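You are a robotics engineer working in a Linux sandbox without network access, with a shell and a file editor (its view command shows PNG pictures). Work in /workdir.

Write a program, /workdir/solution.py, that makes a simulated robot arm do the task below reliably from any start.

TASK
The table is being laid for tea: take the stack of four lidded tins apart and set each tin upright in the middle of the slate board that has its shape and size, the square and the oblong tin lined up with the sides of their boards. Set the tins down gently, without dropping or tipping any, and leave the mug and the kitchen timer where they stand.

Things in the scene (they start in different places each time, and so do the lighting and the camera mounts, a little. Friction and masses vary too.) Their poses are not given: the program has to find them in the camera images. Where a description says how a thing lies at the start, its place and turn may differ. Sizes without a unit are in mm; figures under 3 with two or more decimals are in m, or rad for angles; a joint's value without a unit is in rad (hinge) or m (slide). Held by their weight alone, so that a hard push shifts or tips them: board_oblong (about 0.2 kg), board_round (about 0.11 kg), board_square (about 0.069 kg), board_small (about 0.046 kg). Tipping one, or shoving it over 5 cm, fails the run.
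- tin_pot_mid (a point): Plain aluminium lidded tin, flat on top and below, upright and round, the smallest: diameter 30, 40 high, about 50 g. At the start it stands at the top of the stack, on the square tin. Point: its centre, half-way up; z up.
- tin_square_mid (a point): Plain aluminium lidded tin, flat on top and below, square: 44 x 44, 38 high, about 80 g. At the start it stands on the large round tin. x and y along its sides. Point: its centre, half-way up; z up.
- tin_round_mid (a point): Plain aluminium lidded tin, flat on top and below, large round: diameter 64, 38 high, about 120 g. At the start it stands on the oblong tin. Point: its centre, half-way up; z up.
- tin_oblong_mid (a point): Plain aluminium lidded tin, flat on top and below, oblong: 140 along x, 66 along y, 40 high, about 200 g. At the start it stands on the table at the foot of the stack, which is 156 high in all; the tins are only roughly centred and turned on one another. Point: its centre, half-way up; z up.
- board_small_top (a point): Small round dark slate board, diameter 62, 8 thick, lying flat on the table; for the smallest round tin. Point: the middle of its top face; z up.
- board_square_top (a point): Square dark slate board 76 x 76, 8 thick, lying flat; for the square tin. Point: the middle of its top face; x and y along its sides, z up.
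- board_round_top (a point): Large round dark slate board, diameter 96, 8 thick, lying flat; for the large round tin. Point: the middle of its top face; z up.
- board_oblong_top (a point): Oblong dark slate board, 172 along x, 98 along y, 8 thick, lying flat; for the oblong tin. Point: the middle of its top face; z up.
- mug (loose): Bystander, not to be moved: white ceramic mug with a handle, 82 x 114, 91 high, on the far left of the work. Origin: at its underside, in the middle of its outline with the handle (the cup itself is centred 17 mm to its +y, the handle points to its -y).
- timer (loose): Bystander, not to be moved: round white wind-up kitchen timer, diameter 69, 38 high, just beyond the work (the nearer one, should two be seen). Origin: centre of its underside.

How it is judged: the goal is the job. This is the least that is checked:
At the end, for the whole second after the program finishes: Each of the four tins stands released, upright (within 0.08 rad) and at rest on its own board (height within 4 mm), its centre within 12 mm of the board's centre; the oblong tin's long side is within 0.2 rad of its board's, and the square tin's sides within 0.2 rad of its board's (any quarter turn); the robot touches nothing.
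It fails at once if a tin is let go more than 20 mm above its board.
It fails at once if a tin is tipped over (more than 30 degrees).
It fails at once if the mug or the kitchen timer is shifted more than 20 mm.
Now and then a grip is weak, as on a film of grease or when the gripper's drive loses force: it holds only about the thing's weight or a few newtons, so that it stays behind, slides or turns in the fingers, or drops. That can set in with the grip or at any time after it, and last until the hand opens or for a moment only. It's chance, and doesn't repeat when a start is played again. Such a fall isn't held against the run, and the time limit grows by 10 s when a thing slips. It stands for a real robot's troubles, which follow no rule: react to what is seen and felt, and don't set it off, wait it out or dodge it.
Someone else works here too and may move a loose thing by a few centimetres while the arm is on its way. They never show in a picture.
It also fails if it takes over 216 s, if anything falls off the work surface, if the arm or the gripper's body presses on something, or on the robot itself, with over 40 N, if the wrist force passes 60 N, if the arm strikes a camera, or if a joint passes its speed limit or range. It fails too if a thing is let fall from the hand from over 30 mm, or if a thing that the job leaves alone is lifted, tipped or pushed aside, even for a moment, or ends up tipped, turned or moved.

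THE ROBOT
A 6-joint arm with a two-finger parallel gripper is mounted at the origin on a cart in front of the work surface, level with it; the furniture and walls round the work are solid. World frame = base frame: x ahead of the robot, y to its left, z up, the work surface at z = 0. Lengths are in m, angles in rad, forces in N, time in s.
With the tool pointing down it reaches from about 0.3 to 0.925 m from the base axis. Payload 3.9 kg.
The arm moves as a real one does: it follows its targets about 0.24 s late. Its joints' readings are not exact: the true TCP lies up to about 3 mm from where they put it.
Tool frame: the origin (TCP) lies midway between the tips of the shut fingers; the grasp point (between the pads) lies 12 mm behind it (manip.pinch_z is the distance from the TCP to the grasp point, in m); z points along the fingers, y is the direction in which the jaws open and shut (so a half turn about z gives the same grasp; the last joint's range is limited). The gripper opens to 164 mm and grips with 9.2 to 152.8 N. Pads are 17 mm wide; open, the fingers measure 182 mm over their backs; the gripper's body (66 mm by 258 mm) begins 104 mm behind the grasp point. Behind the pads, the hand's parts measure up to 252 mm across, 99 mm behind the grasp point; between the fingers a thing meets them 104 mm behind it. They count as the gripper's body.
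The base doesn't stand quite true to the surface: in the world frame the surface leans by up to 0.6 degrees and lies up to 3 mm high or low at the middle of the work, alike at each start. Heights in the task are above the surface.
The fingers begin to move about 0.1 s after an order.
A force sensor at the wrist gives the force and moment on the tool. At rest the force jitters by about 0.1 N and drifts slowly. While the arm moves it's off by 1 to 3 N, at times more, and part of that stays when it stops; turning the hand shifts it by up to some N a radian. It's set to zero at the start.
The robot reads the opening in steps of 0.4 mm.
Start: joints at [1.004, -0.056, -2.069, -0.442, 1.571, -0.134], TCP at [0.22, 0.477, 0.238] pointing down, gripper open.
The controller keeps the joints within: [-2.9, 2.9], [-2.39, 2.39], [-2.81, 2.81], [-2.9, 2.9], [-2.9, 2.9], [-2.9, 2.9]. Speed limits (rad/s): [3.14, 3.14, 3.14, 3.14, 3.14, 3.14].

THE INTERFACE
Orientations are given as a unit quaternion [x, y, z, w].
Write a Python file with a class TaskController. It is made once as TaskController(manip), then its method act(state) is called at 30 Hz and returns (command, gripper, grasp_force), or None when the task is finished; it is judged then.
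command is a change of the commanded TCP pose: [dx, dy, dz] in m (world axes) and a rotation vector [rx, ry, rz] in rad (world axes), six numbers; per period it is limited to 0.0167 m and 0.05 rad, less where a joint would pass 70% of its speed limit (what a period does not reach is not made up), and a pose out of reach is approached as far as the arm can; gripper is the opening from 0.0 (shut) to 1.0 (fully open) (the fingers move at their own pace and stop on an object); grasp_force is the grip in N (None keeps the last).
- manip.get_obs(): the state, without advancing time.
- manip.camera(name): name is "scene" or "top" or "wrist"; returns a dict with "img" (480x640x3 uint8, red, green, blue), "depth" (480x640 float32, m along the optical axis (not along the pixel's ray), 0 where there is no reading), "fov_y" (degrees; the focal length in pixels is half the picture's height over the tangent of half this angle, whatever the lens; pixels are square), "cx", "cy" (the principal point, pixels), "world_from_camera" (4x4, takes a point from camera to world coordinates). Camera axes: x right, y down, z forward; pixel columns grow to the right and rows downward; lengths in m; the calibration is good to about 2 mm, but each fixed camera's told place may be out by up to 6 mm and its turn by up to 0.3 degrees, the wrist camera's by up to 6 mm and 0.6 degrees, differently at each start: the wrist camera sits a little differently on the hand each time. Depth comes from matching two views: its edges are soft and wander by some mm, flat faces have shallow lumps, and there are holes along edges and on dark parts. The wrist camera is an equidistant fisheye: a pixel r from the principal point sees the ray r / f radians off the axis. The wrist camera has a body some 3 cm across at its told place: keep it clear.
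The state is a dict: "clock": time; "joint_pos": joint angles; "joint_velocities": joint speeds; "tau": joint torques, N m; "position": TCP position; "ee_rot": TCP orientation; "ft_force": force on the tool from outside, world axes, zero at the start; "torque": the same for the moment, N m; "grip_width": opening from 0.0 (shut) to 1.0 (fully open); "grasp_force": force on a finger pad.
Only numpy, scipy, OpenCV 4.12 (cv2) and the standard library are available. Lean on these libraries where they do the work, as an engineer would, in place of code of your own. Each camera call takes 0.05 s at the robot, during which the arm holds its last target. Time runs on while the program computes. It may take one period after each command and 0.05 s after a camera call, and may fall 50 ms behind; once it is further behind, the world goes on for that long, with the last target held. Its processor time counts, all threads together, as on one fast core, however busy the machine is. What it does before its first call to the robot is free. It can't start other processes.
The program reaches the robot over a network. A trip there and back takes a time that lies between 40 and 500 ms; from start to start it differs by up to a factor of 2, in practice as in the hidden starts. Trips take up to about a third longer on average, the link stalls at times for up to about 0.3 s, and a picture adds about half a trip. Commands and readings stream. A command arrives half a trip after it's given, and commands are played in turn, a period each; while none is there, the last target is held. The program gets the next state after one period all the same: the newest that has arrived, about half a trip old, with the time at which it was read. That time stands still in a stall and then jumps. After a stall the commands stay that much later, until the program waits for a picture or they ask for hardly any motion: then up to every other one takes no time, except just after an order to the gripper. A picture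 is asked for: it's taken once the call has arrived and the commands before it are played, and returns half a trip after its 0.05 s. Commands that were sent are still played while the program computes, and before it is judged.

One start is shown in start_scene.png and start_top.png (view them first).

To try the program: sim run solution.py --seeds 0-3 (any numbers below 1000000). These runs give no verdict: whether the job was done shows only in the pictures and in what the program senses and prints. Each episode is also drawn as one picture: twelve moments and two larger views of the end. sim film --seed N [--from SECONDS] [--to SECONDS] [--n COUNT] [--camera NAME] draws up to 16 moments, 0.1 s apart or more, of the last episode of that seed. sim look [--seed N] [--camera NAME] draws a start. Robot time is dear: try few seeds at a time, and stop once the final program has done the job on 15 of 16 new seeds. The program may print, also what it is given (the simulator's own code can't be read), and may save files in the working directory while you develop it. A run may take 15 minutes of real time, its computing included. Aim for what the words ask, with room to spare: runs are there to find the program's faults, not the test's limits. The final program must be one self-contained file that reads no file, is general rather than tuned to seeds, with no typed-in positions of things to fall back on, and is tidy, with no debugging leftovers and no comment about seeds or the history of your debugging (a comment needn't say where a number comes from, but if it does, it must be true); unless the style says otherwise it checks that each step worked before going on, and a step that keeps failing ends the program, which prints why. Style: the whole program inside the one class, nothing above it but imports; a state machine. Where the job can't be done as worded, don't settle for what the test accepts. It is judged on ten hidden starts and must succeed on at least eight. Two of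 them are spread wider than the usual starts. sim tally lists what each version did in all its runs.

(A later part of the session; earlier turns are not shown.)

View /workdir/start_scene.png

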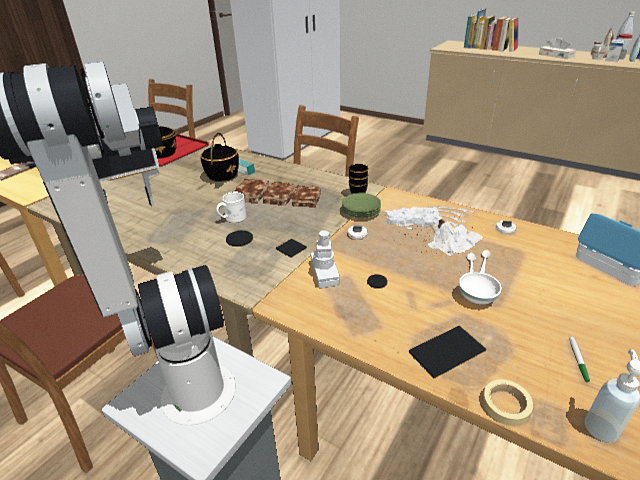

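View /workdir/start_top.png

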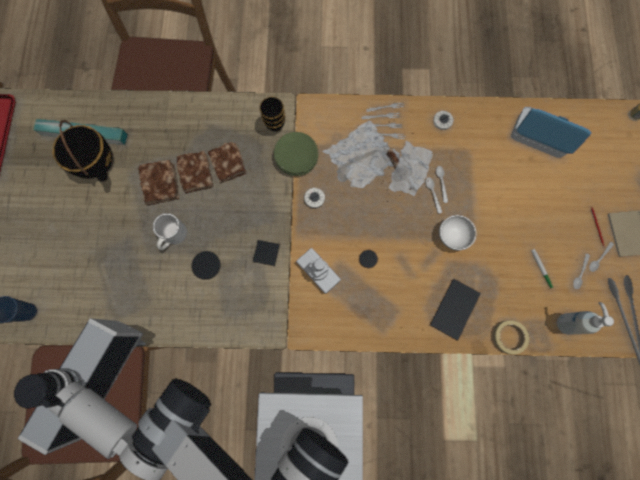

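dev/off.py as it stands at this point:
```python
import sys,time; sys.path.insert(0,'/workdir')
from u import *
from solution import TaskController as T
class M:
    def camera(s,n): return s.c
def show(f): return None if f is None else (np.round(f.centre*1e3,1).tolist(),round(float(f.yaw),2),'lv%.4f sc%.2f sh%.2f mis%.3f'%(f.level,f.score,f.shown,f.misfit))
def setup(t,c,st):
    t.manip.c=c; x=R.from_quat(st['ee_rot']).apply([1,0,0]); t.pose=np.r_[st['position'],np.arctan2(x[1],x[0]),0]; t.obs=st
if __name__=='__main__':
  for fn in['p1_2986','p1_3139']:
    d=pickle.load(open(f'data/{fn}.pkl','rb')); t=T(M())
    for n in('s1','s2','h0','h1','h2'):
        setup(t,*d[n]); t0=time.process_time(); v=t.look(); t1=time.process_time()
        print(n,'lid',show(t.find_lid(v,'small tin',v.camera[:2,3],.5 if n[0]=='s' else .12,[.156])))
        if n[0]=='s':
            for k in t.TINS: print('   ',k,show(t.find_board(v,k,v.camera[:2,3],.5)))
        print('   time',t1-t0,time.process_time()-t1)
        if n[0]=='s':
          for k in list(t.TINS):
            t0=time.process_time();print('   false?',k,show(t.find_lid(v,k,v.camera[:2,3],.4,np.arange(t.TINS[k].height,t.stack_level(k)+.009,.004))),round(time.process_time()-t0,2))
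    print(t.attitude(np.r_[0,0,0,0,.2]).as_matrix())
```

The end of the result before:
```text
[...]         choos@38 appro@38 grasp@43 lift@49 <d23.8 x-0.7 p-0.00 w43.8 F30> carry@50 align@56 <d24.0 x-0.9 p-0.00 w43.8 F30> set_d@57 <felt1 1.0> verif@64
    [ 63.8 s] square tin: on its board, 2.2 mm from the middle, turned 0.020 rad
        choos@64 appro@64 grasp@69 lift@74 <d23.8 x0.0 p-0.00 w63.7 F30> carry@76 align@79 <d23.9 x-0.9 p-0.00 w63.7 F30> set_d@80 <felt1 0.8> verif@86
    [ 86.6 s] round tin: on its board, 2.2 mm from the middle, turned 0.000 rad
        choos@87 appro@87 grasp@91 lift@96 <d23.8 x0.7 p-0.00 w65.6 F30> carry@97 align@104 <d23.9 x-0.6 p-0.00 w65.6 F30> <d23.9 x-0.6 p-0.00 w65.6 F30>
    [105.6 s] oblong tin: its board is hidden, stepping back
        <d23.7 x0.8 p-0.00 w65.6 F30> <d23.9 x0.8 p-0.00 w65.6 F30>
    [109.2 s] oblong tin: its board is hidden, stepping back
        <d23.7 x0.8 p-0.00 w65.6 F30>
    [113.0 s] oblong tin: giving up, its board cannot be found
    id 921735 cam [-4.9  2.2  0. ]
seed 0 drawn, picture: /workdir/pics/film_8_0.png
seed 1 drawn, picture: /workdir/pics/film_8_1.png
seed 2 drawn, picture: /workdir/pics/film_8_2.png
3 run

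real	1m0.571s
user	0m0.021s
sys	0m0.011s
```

```bash
cd /workdir; cat > dev/v3.py <<'E'
from off import *
rows=[]
for id in sys.argv[1:]:
    shots,log=pickle.load(open(f'data/r{id}.pkl','rb')); t=T(M())
    ims=[]
    for c,st,pose,cur,name,ce in shots:
        if cur=='align' or cur=='verify':
            setup(t,c,st); t.pose=pose;t.camera_error=ce;t.name=name; v=t.look(False); tin=t.tin
            f=t.coarse_match(v,.008,tin.board,tin.turn,pose[:2],.09); g=f and t.fine_match(v,f,f.plane,tin.board,tin.turn)
            print(cur,name,pose.round(3),show(g))
            if name=='oblong tin' and len(ims)<2:
                H=v.points[...,2]-t.plane_z(v.table,v.points[...,:2])
                ims.append(np.hstack([c['img'][60:340,160:520,::-1],col(H,-.004,.02)[60:340,160:520]]))
    rows.append(np.hstack(ims))
cv2.imwrite('pics/a.png',np.vstack(rows))
E
python3 dev/v3.py 819705 807244 921735 2>/dev/null
```

View /workdir/pics/a.png

View /workdir/pics/film_8_1.png

```text
align small tin [ 0.362 -0.235  0.052 -1.739  0.   ] ([366.2, -234.0, 5.0], 0.0, 'lv0.0080 sc0.45 sh0.56 mis0.004')
verify small tin [ 0.366 -0.234  0.095 -1.739  0.   ] ([367.2, -234.0, 5.6], 0.0, 'lv0.0080 sc0.41 sh0.56 mis0.001')
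align square tin [ 0.411  0.282  0.058 -0.389  0.   ] ([420.2, 291.0, 8.3], 1.18, 'lv0.0080 sc0.45 sh0.55 mis0.004')
align square tin [ 0.42   0.291  0.058 -0.389 -0.   ] ([420.2, 291.0, 8.2], 1.18, 'lv0.0080 sc0.34 sh0.42 mis0.006')
verify square tin [ 0.42   0.291  0.096 -0.389  0.   ] ([420.2, 291.0, 8.8], 1.18, 'lv0.0080 sc0.36 sh0.46 mis0.004')
align round tin [ 0.473 -0.05   0.052 -0.651  0.   ] ([479.2, -47.0, 6.5], 0.0, 'lv0.0080 sc0.31 sh0.37 mis0.005')
verify round tin [ 0.479 -0.047  0.095 -0.651  0.   ] ([479.2, -47.0, 7.0], 0.0, 'lv0.0080 sc0.27 sh0.33 mis0.000')
align oblong tin [0.575 0.194 0.056 0.329 0.   ] ([578.0, 193.0, 7.9], 0.33, 'lv0.0080 sc0.11 sh0.14 mis0.008')
align oblong tin [0.547 0.184 0.076 0.329 0.   ] ([578.6, 193.3, 8.2], 0.33, 'lv0.0080 sc0.27 sh0.32 mis0.012')
align oblong tin [ 0.577  0.193  0.076  0.329 -0.   ] ([578.1, 192.7, 8.1], 0.33, 'lv0.0080 sc0.11 sh0.14 mis0.034')
align oblong tin [0.549 0.183 0.096 0.329 0.   ] ([577.7, 193.0, 8.4], 0.33, 'lv0.0080 sc0.27 sh0.32 mis0.002')
align oblong tin [ 0.577  0.193  0.096  0.329 -0.   ] ([578.1, 192.7, 8.3], 0.33, 'lv0.0080 sc0.11 sh0.14 mis0.006')
align small tin [ 0.573 -0.254  0.05  -1.48   0.   ] ([578.3, -257.0, 2.1], 0.0, 'lv0.0080 sc0.51 sh0.67 mis0.005')
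verify small tin [ 0.578 -0.257  0.092 -1.48   0.   ] ([578.2, -257.0, 2.3], 0.0, 'lv0.0080 sc0.41 sh0.56 mis0.000')
align square tin [ 0.352  0.307  0.051 -0.075  0.   ] ([354.8, 305.0, 5.6], -0.06, 'lv0.0080 sc0.37 sh0.45 mis0.006')
verify square tin [ 0.355  0.305  0.094 -0.06   0.   ] ([355.0, 305.0, 6.0], -0.04, 'lv0.0080 sc0.35 sh0.45 mis0.006')
align round tin [ 0.494 -0.429  0.045 -0.06   0.   ] ([496.2, -433.0, 0.1], 0.0, 'lv0.0080 sc0.29 sh0.35 mis0.004')
verify round tin [ 0.496 -0.433  0.088 -0.06   0.   ] ([495.2, -433.0, 0.2], 0.0, 'lv0.0080 sc0.25 sh0.32 mis0.001')
align oblong tin [ 0.662  0.221  0.052 -0.135  0.   ] ([670.2, 220.0, 5.4], 3.03, 'lv0.0080 sc0.14 sh0.17 mis0.004')
verify oblong tin [ 0.67   0.22   0.095 -0.115  0.   ] ([670.2, 219.0, 5.6], 3.03, 'lv0.0080 sc0.19 sh0.24 mis0.003')
align small tin [ 0.55  -0.108  0.049 -0.807  0.   ] ([553.5, -102.6, 1.1], 0.0, 'lv0.0080 sc0.46 sh0.57 mis0.003')
verify small tin [ 0.553 -0.103  0.091 -0.807  0.   ] ([552.0, -103.0, 1.3], 0.0, 'lv0.0080 sc0.43 sh0.53 mis0.000')
align square tin [ 0.36  -0.271  0.045 -1.436  0.   ] ([365.3, -265.8, -0.5], 0.15, 'lv0.0080 sc0.30 sh0.37 mis0.010')
verify square tin [ 0.365 -0.266  0.087 -1.416  0.   ] ([364.2, -266.0, -0.2], 0.17, 'lv0.0080 sc0.35 sh0.45 mis0.006')
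align round tin [ 0.553  0.175  0.049 -1.154  0.   ] ([559.2, 180.0, 2.4], 0.0, 'lv0.0080 sc0.27 sh0.32 mis0.007')
verify round tin [ 0.559  0.18   0.09  -1.154  0.   ] ([559.2, 180.0, 2.6], 0.0, 'lv0.0080 sc0.25 sh0.31 mis0.000')
align oblong tin [ 0.579 -0.271  0.045 -0.638  0.   ] ([601.7, -275.6, -0.5], 2.52, 'lv0.0080 sc0.27 sh0.31 mis0.002')
align oblong tin [ 0.602 -0.275  0.045 -0.618 -0.   ] None
align oblong tin [ 0.577 -0.258  0.065 -0.618  0.   ] ([601.3, -275.0, -0.3], 2.52, 'lv0.0080 sc0.26 sh0.30 mis0.015')
align oblong tin [ 0.601 -0.275  0.065 -0.618 -0.   ] ([601.6, -275.6, -0.4], 2.52, 'lv0.0080 sc0.11 sh0.14 mis0.023')
align oblong tin [ 0.576 -0.257  0.085 -0.618  0.   ] ([601.1, -275.2, -0.3], 2.52, 'lv0.0080 sc0.27 sh0.31 mis0.001')
```

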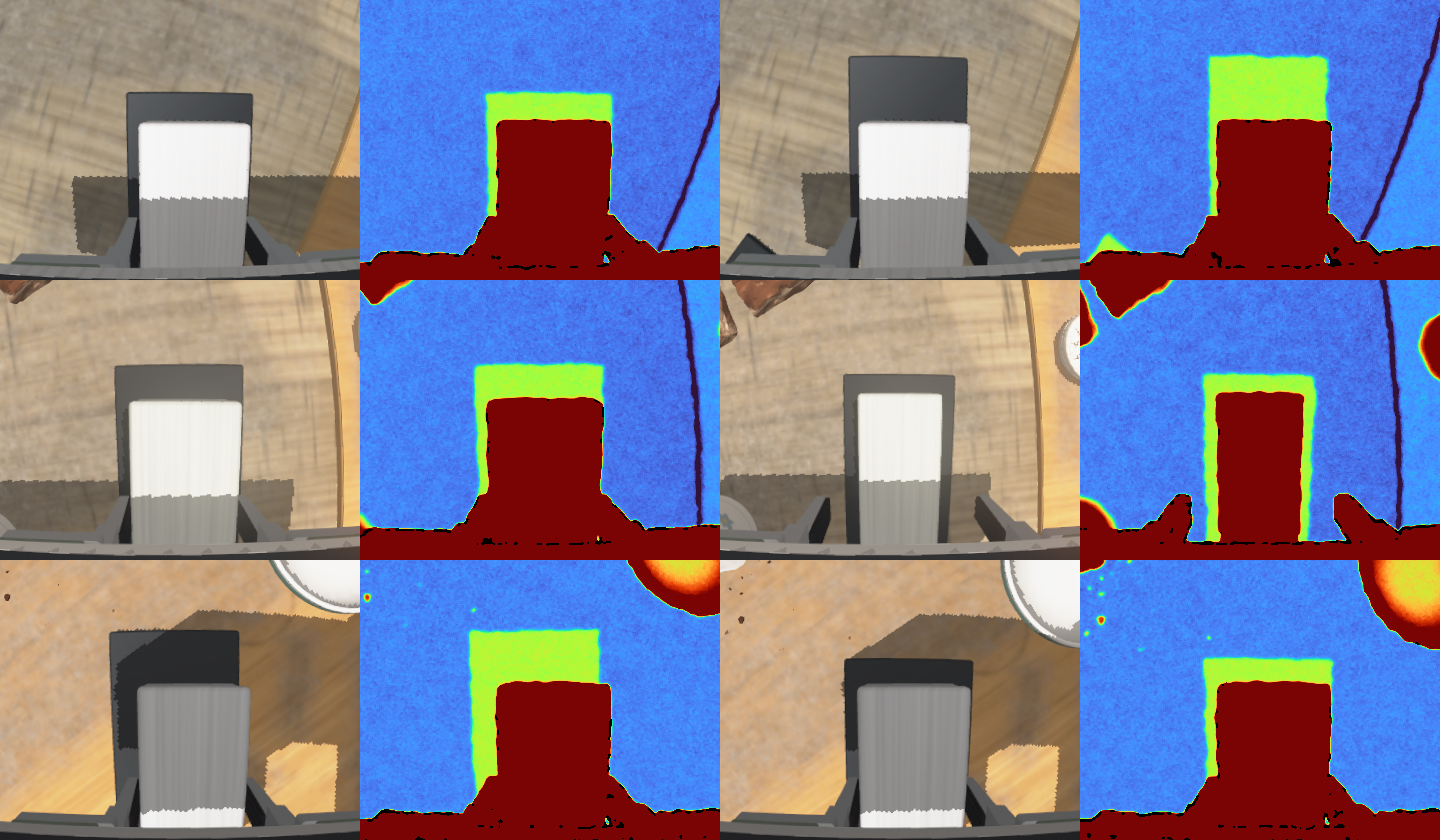

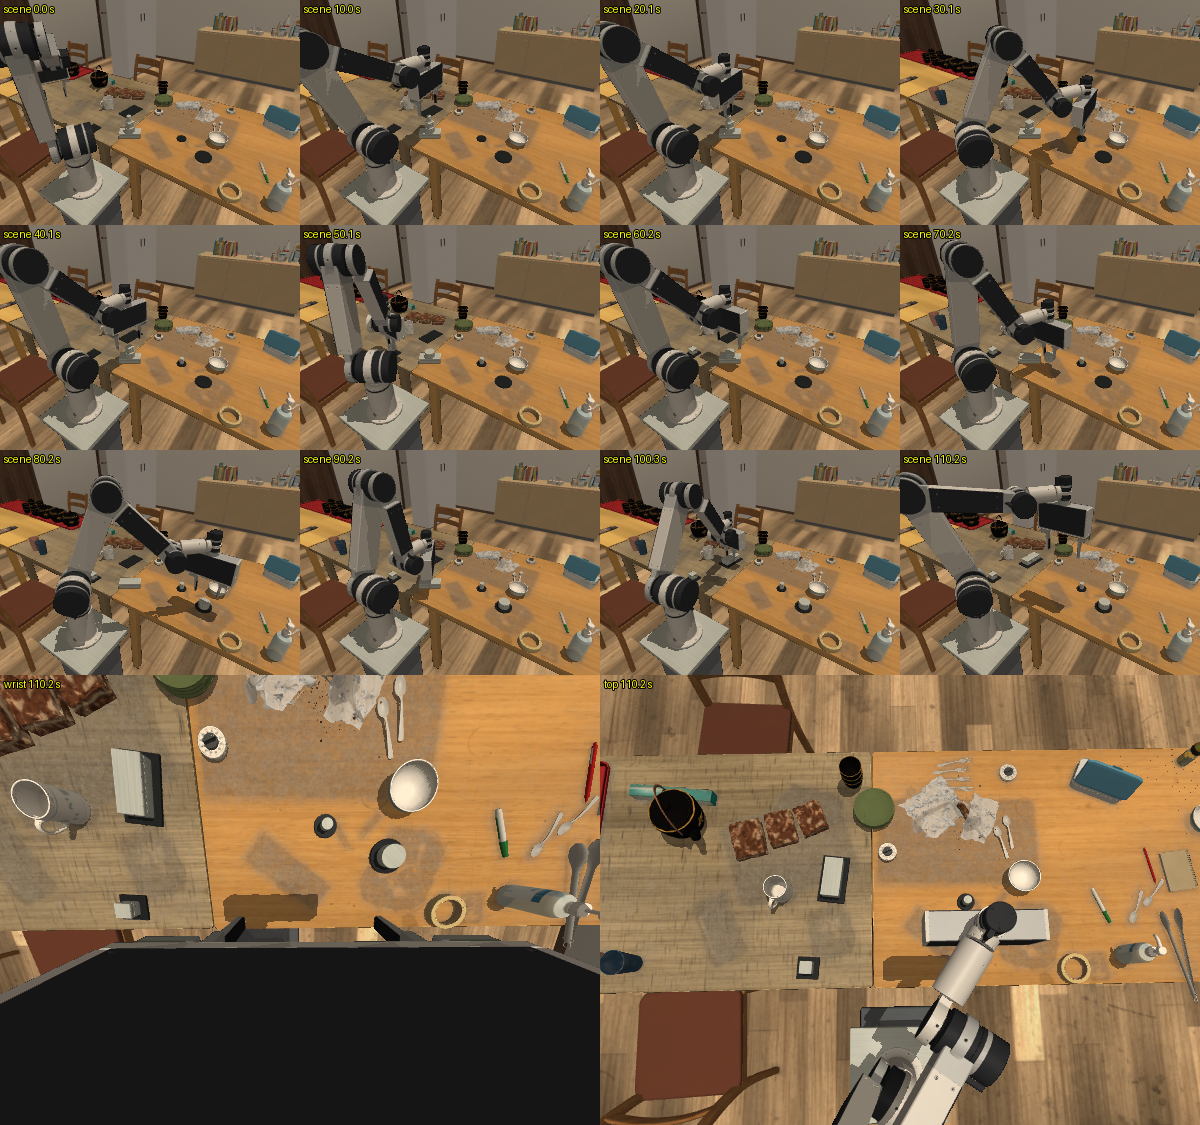

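```bash
cd /workdir; cat > dev/v4.py <<'E'
import pickle,sys,numpy as np
shots,log=pickle.load(open(f'data/r{sys.argv[1]}.pkl','rb'))
a,b,k=float(sys.argv[2]),float(sys.argv[3]),int(sys.argv[4])
for st,pose,cur,name,op in log[::k]:
    if a<=st['clock']<=b: print('%.2f %-8s'%(st['clock'],cur),(st['position']*1e3).round(1),'cz%.1f'%(pose[2]*1e3),st['ft_force'].round(1),'w%.1f F%.1f'%(st['grip_width']*164,st['grasp_force']))
E
python3 dev/v4.py 807244 64.5 80 4
```

```text
64.57 grasp    [428.7  40.9  69.7] cz58.0 [-1.2 -0.5  0. ] w89.9 F0.0
64.71 grasp    [428.7  40.9  66.2] cz54.9 [-0.4  0.5  0.3] w89.9 F0.0
64.84 grasp    [428.8  40.9  62.9] cz52.7 [-0.6  0.6  1.1] w89.9 F0.0
64.97 grasp    [428.7  40.9  59.8] cz51.9 [-0.2  0.3  0.3] w89.9 F0.0
65.10 grasp    [428.7  40.9  56.7] cz51.9 [-0.4 -0.3  0.1] w89.9 F0.0
65.23 grasp    [428.7  40.9  54.3] cz51.9 [-0.5  0.1  0. ] w89.9 F0.0
65.38 grasp    [428.7  40.9  53. ] cz51.9 [-0.4  0.  -0.1] w89.9 F0.0
65.51 grasp    [428.7  40.9  52.6] cz51.9 [-0.7  0.4  0.1] w89.9 F0.0
65.63 grasp    [428.7  40.9  52.5] cz51.9 [-0.7  0.2  0.2] w89.9 F0.0
65.77 grasp    [428.7  40.9  52.4] cz51.9 [-1.   0.4  0.4] w89.9 F0.0
65.90 grasp    [428.7  40.9  52.4] cz51.9 [-0.8  0.2  0.2] w85.5 F0.0
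66.03 grasp    [428.7  40.9  52.4] cz51.9 [-0.8  0.2  0.1] w80.4 F0.0
66.17 grasp    [428.7  40.9  52.3] cz51.9 [-0.8  0.3  0.2] w74.8 F0.0
66.30 grasp    [428.7  40.9  52.4] cz51.9 [-0.7  0.3  0.3] w70.0 F0.0
66.44 grasp    [428.7  40.9  52.3] cz51.9 [-0.8  0.5  0.2] w64.5 F0.4
66.58 grasp    [428.7  40.9  52.3] cz51.9 [-0.8  0.1  0.3] w63.7 F30.0
66.71 grasp    [428.7  40.9  52.4] cz51.9 [-0.8  0.3  0.3] w63.7 F30.0
66.84 lift     [428.7  40.9  52.3] cz52.2 [-0.8  0.2  0.1] w63.7 F30.0
66.97 lift     [428.7  40.9  52.3] cz54.4 [-1.   0.4  0.1] w63.7 F30.0
67.10 lift     [428.7  40.9  52.4] cz60.2 [-0.9  0.1  0.3] w63.7 F30.0
67.24 lift     [428.5  40.9  52.4] cz67.8 [-0.7 -0.2 -1. ] w63.7 F30.0
67.38 lift     [427.4  41.   53.9] cz74.8 [-0.9 -0.2 -1.7] w63.7 F30.0
67.51 lift     [428.   40.9  59.1] cz78.8 [-0.2  0.9 -1.4] w63.7 F30.0
67.63 lift     [428.5  40.9  65.6] cz79.8 [-1.4  0.4 -1.5] w63.7 F30.0
67.77 lift     [428.7  40.9  72.4] cz79.9 [-1.   0.4 -0.6] w63.7 F30.0
67.91 lift     [428.8  40.9  77.2] cz79.9 [-0.4 -0.3 -0.2] w63.7 F30.0
68.04 lift     [428.7  40.9  79.3] cz79.9 [-0.2  0.1 -1. ] w63.7 F30.0
68.17 carry    [428.7  40.9  79.9] cz79.9 [-0.2  0.2 -0.8] w63.7 F30.0
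68.63 carry    [428.7  40.9  80.3] cz80.6 [-0.5  0.1 -1.1] w63.7 F30.0
68.78 carry    [428.7  40.9  80.3] cz82.1 [-0.6  0.2 -1.1] w63.7 F30.0
68.91 carry    [428.7  40.7  80.5] cz82.8 [-0.5  0.3 -1.1] w63.7 F30.0
69.04 carry    [429.   38.7  81.1] cz82.5 [-0.5  0.6 -1. ] w63.7 F30.0
69.17 carry    [429.9  32.5  82.1] cz81.8 [-0.4  1.  -1.1] w63.7 F30.0
69.30 carry    [431.8  20.1  83. ] cz81.2 [-0.6  0.5 -2.2] w63.7 F30.0
69.43 carry    [434.4   3.9  83.5] cz81.0 [-1.4 -0.9 -1.8] w63.7 F30.0
69.58 carry    [436.6 -14.9  82.4] cz80.1 [-1.3 -0.4 -1.4] w63.7 F30.0
69.71 carry    [439.2 -33.   81.9] cz75.0 [-0.6  1.  -1.3] w63.7 F30.0
69.83 carry    [441.7 -50.2  81.6] cz63.4 [-1.1  1.4 -2.2] w63.7 F30.0
69.97 carry    [444.4 -68.2  80.5] cz51.2 [-1.1  1.1  0.7] w63.7 F30.0
70.11 carry    [446.9 -85.3  75.7] cz45.3 [ 0.3 -0.6 -0.2] w63.7 F30.0
70.24 carry    [448.7 -98.5  66.3] cz44.3 [-1.3  0.2 -0.9] w63.7 F30.0
70.37 carry    [ 450.  -110.2   56.4] cz44.3 [-2.   0.7 -0.2] w63.7 F30.0
70.51 carry    [ 452.  -125.4   49.1] cz44.3 [ 0.7  0.5 -1.5] w63.7 F30.0
70.63 carry    [ 454.5 -141.1   46.4] cz44.3 [-0.3  0.2 -1.3] w63.7 F30.0
70.78 carry    [ 457.6 -160.4   45.7] cz44.3 [-0.1  1.5 -0.5] w63.7 F30.0
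70.90 carry    [ 459.8 -177.4   45.2] cz44.3 [-1.1 -0.1 -1.4] w63.7 F30.0
71.03 carry    [ 462.3 -195.8   45. ] cz44.3 [-1.   0.3 -1. ] w63.7 F30.0
71.17 carry    [ 464.8 -214.2   44.9] cz44.3 [-1.1 -1.9 -0.8] w63.7 F30.0
71.30 carry    [ 467.4 -232.7   44.9] cz44.4 [-1.2 -0.6 -0.2] w63.7 F30.0
71.44 carry    [ 470.1 -252.3   44.8] cz44.5 [-0.4  0.7 -1.3] w63.7 F30.0
71.58 carry    [ 472.7 -270.8   44.8] cz44.8 [ 0.2  0.3 -1. ] w63.7 F30.0
71.71 carry    [ 475.2 -289.3   44.8] cz44.9 [-0.  -0.4 -0.3] w63.7 F30.0
71.83 carry    [ 477.7 -306.6   45. ] cz45.0 [-0.3  0.2  0.1] w63.7 F9.4
71.97 carry    [ 480.2 -325.1   45.1] cz45.0 [ 0.3  0.2 -1. ] w63.7 F30.0
72.10 carry    [ 482.9 -343.6   45.3] cz45.0 [-0.9  0.1 -0.1] w63.7 F30.0
72.24 carry    [ 485.6 -363.2   45.4] cz45.0 [ 0.   0.3 -0.9] w63.7 F30.0
72.37 carry    [ 488.  -380.6   45.4] cz45.0 [-1.  -0.8 -1.6] w63.7 F30.0
72.50 carry    [ 490.5 -398.5   45.5] cz45.0 [-1.7 -0.  -0.7] w63.7 F30.0
72.63 carry    [ 492.5 -413.5   45.5] cz45.0 [-0.8 -0.6 -0.5] w63.7 F30.0
72.77 carry    [ 493.6 -422.7   45.5] cz45.0 [-0.7  0.4 -0.7] w63.7 F30.0
72.91 carry    [ 494.2 -426.7   45.5] cz45.0 [-0.6 -0.  -0.8] w63.7 F30.0
73.37 align    [ 494.5 -428.6   45.6] cz45.0 [-0.7  0.  -0.8] w63.7 F30.0
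73.50 align    [ 494.4 -428.6   45.5] cz45.0 [-0.8  0.2 -0.9] w63.7 F30.0
73.62 align    [ 494.4 -428.7   45.5] cz45.0 [-0.9  0.4 -0.8] w63.7 F30.0
73.76 align    [ 495.  -429.7   45.5] cz45.0 [-0.9 -0.6 -1.1] w63.7 F30.0
73.89 align    [ 495.9 -431.5   45.5] cz45.0 [-0.6  0.2 -0.7] w63.7 F30.0
74.03 set_down [ 496.2 -432.3   45.5] cz44.9 [-0.4  0.3 -0.6] w63.7 F30.0
74.17 set_down [ 496.4 -432.5   45.5] cz44.0 [-0.5  0.3 -0.9] w63.7 F30.0
74.29 set_down [ 496.4 -432.6   45.5] cz41.6 [-0.6  0.2 -0.7] w63.7 F30.0
74.42 set_down [ 496.4 -432.6   45.3] cz38.4 [-0.5  0.1 -0.6] w63.7 F30.0
74.57 set_down [ 496.4 -432.7   44.4] cz35.0 [-0.9 -0.2 -1.3] w63.7 F30.0
74.69 set_down [ 497.  -433.1   43.1] cz31.7 [-0.3 -0.3 -0.4] w63.7 F30.0
74.83 set_down [ 496.9 -433.1   40.3] cz28.4 [-0.9  0.2 -0.9] w63.7 F30.0
74.97 set_down [ 496.7 -432.8   36.6] cz25.3 [-1.3  0.6 -0.6] w63.7 F30.0
75.10 set_down [ 496.6 -432.7   33.2] cz23.3 [-0.4  0.3 -1. ] w63.7 F30.0
75.22 set_down [ 496.5 -432.6   30.1] cz22.6 [-0.8  0.2 -0.9] w63.7 F30.0
75.36 set_down [ 496.5 -432.6   27.1] cz22.6 [-0.4  0.1 -1.2] w63.7 F30.0
75.50 set_down [ 496.4 -432.6   24.6] cz22.6 [-0.7  0.  -0.6] w63.7 F30.0
75.62 set_down [ 496.5 -432.6   23.7] cz22.6 [-0.5  0.4 -0.5] w63.7 F30.0
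75.77 set_down [ 496.5 -432.7   23.3] cz22.5 [-0.5  0.5 -0.6] w63.7 F30.0
75.89 set_down [ 496.5 -432.7   23.2] cz22.2 [-0.5  0.3 -0.7] w63.7 F30.0
76.03 set_down [ 496.5 -432.6   23.1] cz21.9 [-0.6  0.3 -0.7] w63.7 F30.0
76.16 set_down [ 496.5 -432.6   23. ] cz21.5 [-0.7  0.2 -0.7] w63.7 F30.0
76.30 set_down [ 496.5 -432.6   22.8] cz21.1 [-0.9  0.2 -0.8] w63.7 F30.0
76.42 set_down [ 496.5 -432.6   22.5] cz20.7 [-0.3  0.1 -0.9] w63.7 F30.0
76.57 set_down [ 496.5 -432.6   22.1] cz20.3 [-0.5  0.2 -0.7] w63.7 F30.0
76.69 set_down [ 496.5 -432.6   21.7] cz19.9 [-0.3 -0.1 -1. ] w63.7 F30.0
76.83 set_down [ 496.4 -432.7   21.3] cz19.5 [-0.3  0.1 -0.8] w63.7 F30.0
76.97 set_down [ 496.4 -432.7   20.9] cz19.1 [-0.4 -0.1 -0.9] w63.7 F30.0
77.10 set_down [ 496.5 -432.8   20.6] cz18.7 [-1.2  0.6  1.5] w63.7 F30.0
77.23 set_down [ 496.7 -433.    20.5] cz20.1 [-1.5  1.3  5.7] w63.7 F30.0
77.37 set_down [ 497.  -433.2   20.6] cz20.1 [-1.8  1.8  9.1] w63.7 F30.0
77.49 set_down [ 497.1 -433.3   20.6] cz20.1 [-2.2  1.8  9.8] w63.7 F30.0
77.62 set_down [ 497.1 -433.2   20.5] cz20.1 [-1.6  1.3  9.4] w63.7 F11.8
77.76 set_down [ 496.5 -432.6   19.8] cz20.1 [-1.  -0.3 -0.5] w68.0 F0.0
77.90 set_down [ 496.4 -432.5   20. ] cz20.1 [-0.7  0.2 -0.3] w73.6 F0.0
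78.03 set_down [ 496.4 -432.5   20.2] cz20.1 [-0.9  0.  -0.4] w78.4 F0.0
78.16 set_down [ 496.4 -432.6   20.4] cz20.1 [-0.7 -0.  -0.4] w83.9 F0.0
78.29 set_down [ 496.4 -432.6   20.5] cz20.8 [-0.7  0.  -0.3] w88.7 F0.0
78.43 set_down [ 496.4 -432.6   20.6] cz26.2 [-0.6 -0.3 -0.2] w89.9 F0.0
78.56 set_down [ 496.4 -432.6   20.6] cz39.5 [-0.7 -0.1 -0.2] w89.9 F0.0
78.70 set_down [ 496.2 -432.4   21.5] cz57.5 [-0.5  0.2 -0.8] w89.9 F0.0
78.83 set_down [ 495.7 -431.8   25.4] cz75.4 [-1.1 -0.1 -1. ] w89.9 F0.0
78.97 set_down [ 496.1 -432.3   37.4] cz88.4 [-0.5  0.1  0.3] w89.9 F0.0
79.10 set_down [ 496.4 -432.7   53.4] cz93.5 [-0.2 -0.7  0.1] w89.9 F0.0
79.23 set_down [ 496.6 -432.9   70.1] cz94.1 [-1.1 -0.3 -0.2] w89.9 F0.0
79.37 set_down [ 496.7 -433.    83.4] cz94.1 [-0.9 -0.5  1.1] w89.9 F0.0
79.50 set_down [ 496.5 -432.8   90.5] cz94.1 [-0.7  0.2  1.1] w89.9 F0.0
79.62 set_down [ 496.4 -432.6   93. ] cz94.1 [-0.6  0.1  0.3] w89.9 F0.0
79.77 verify   [ 496.3 -432.6   93.9] cz89.9 [-0.4 -0.1  0.3] w89.9 F0.0
79.89 verify   [ 496.3 -432.6   94.3] cz88.1 [-0.5  0.3  0.2] w89.9 F0.0
```

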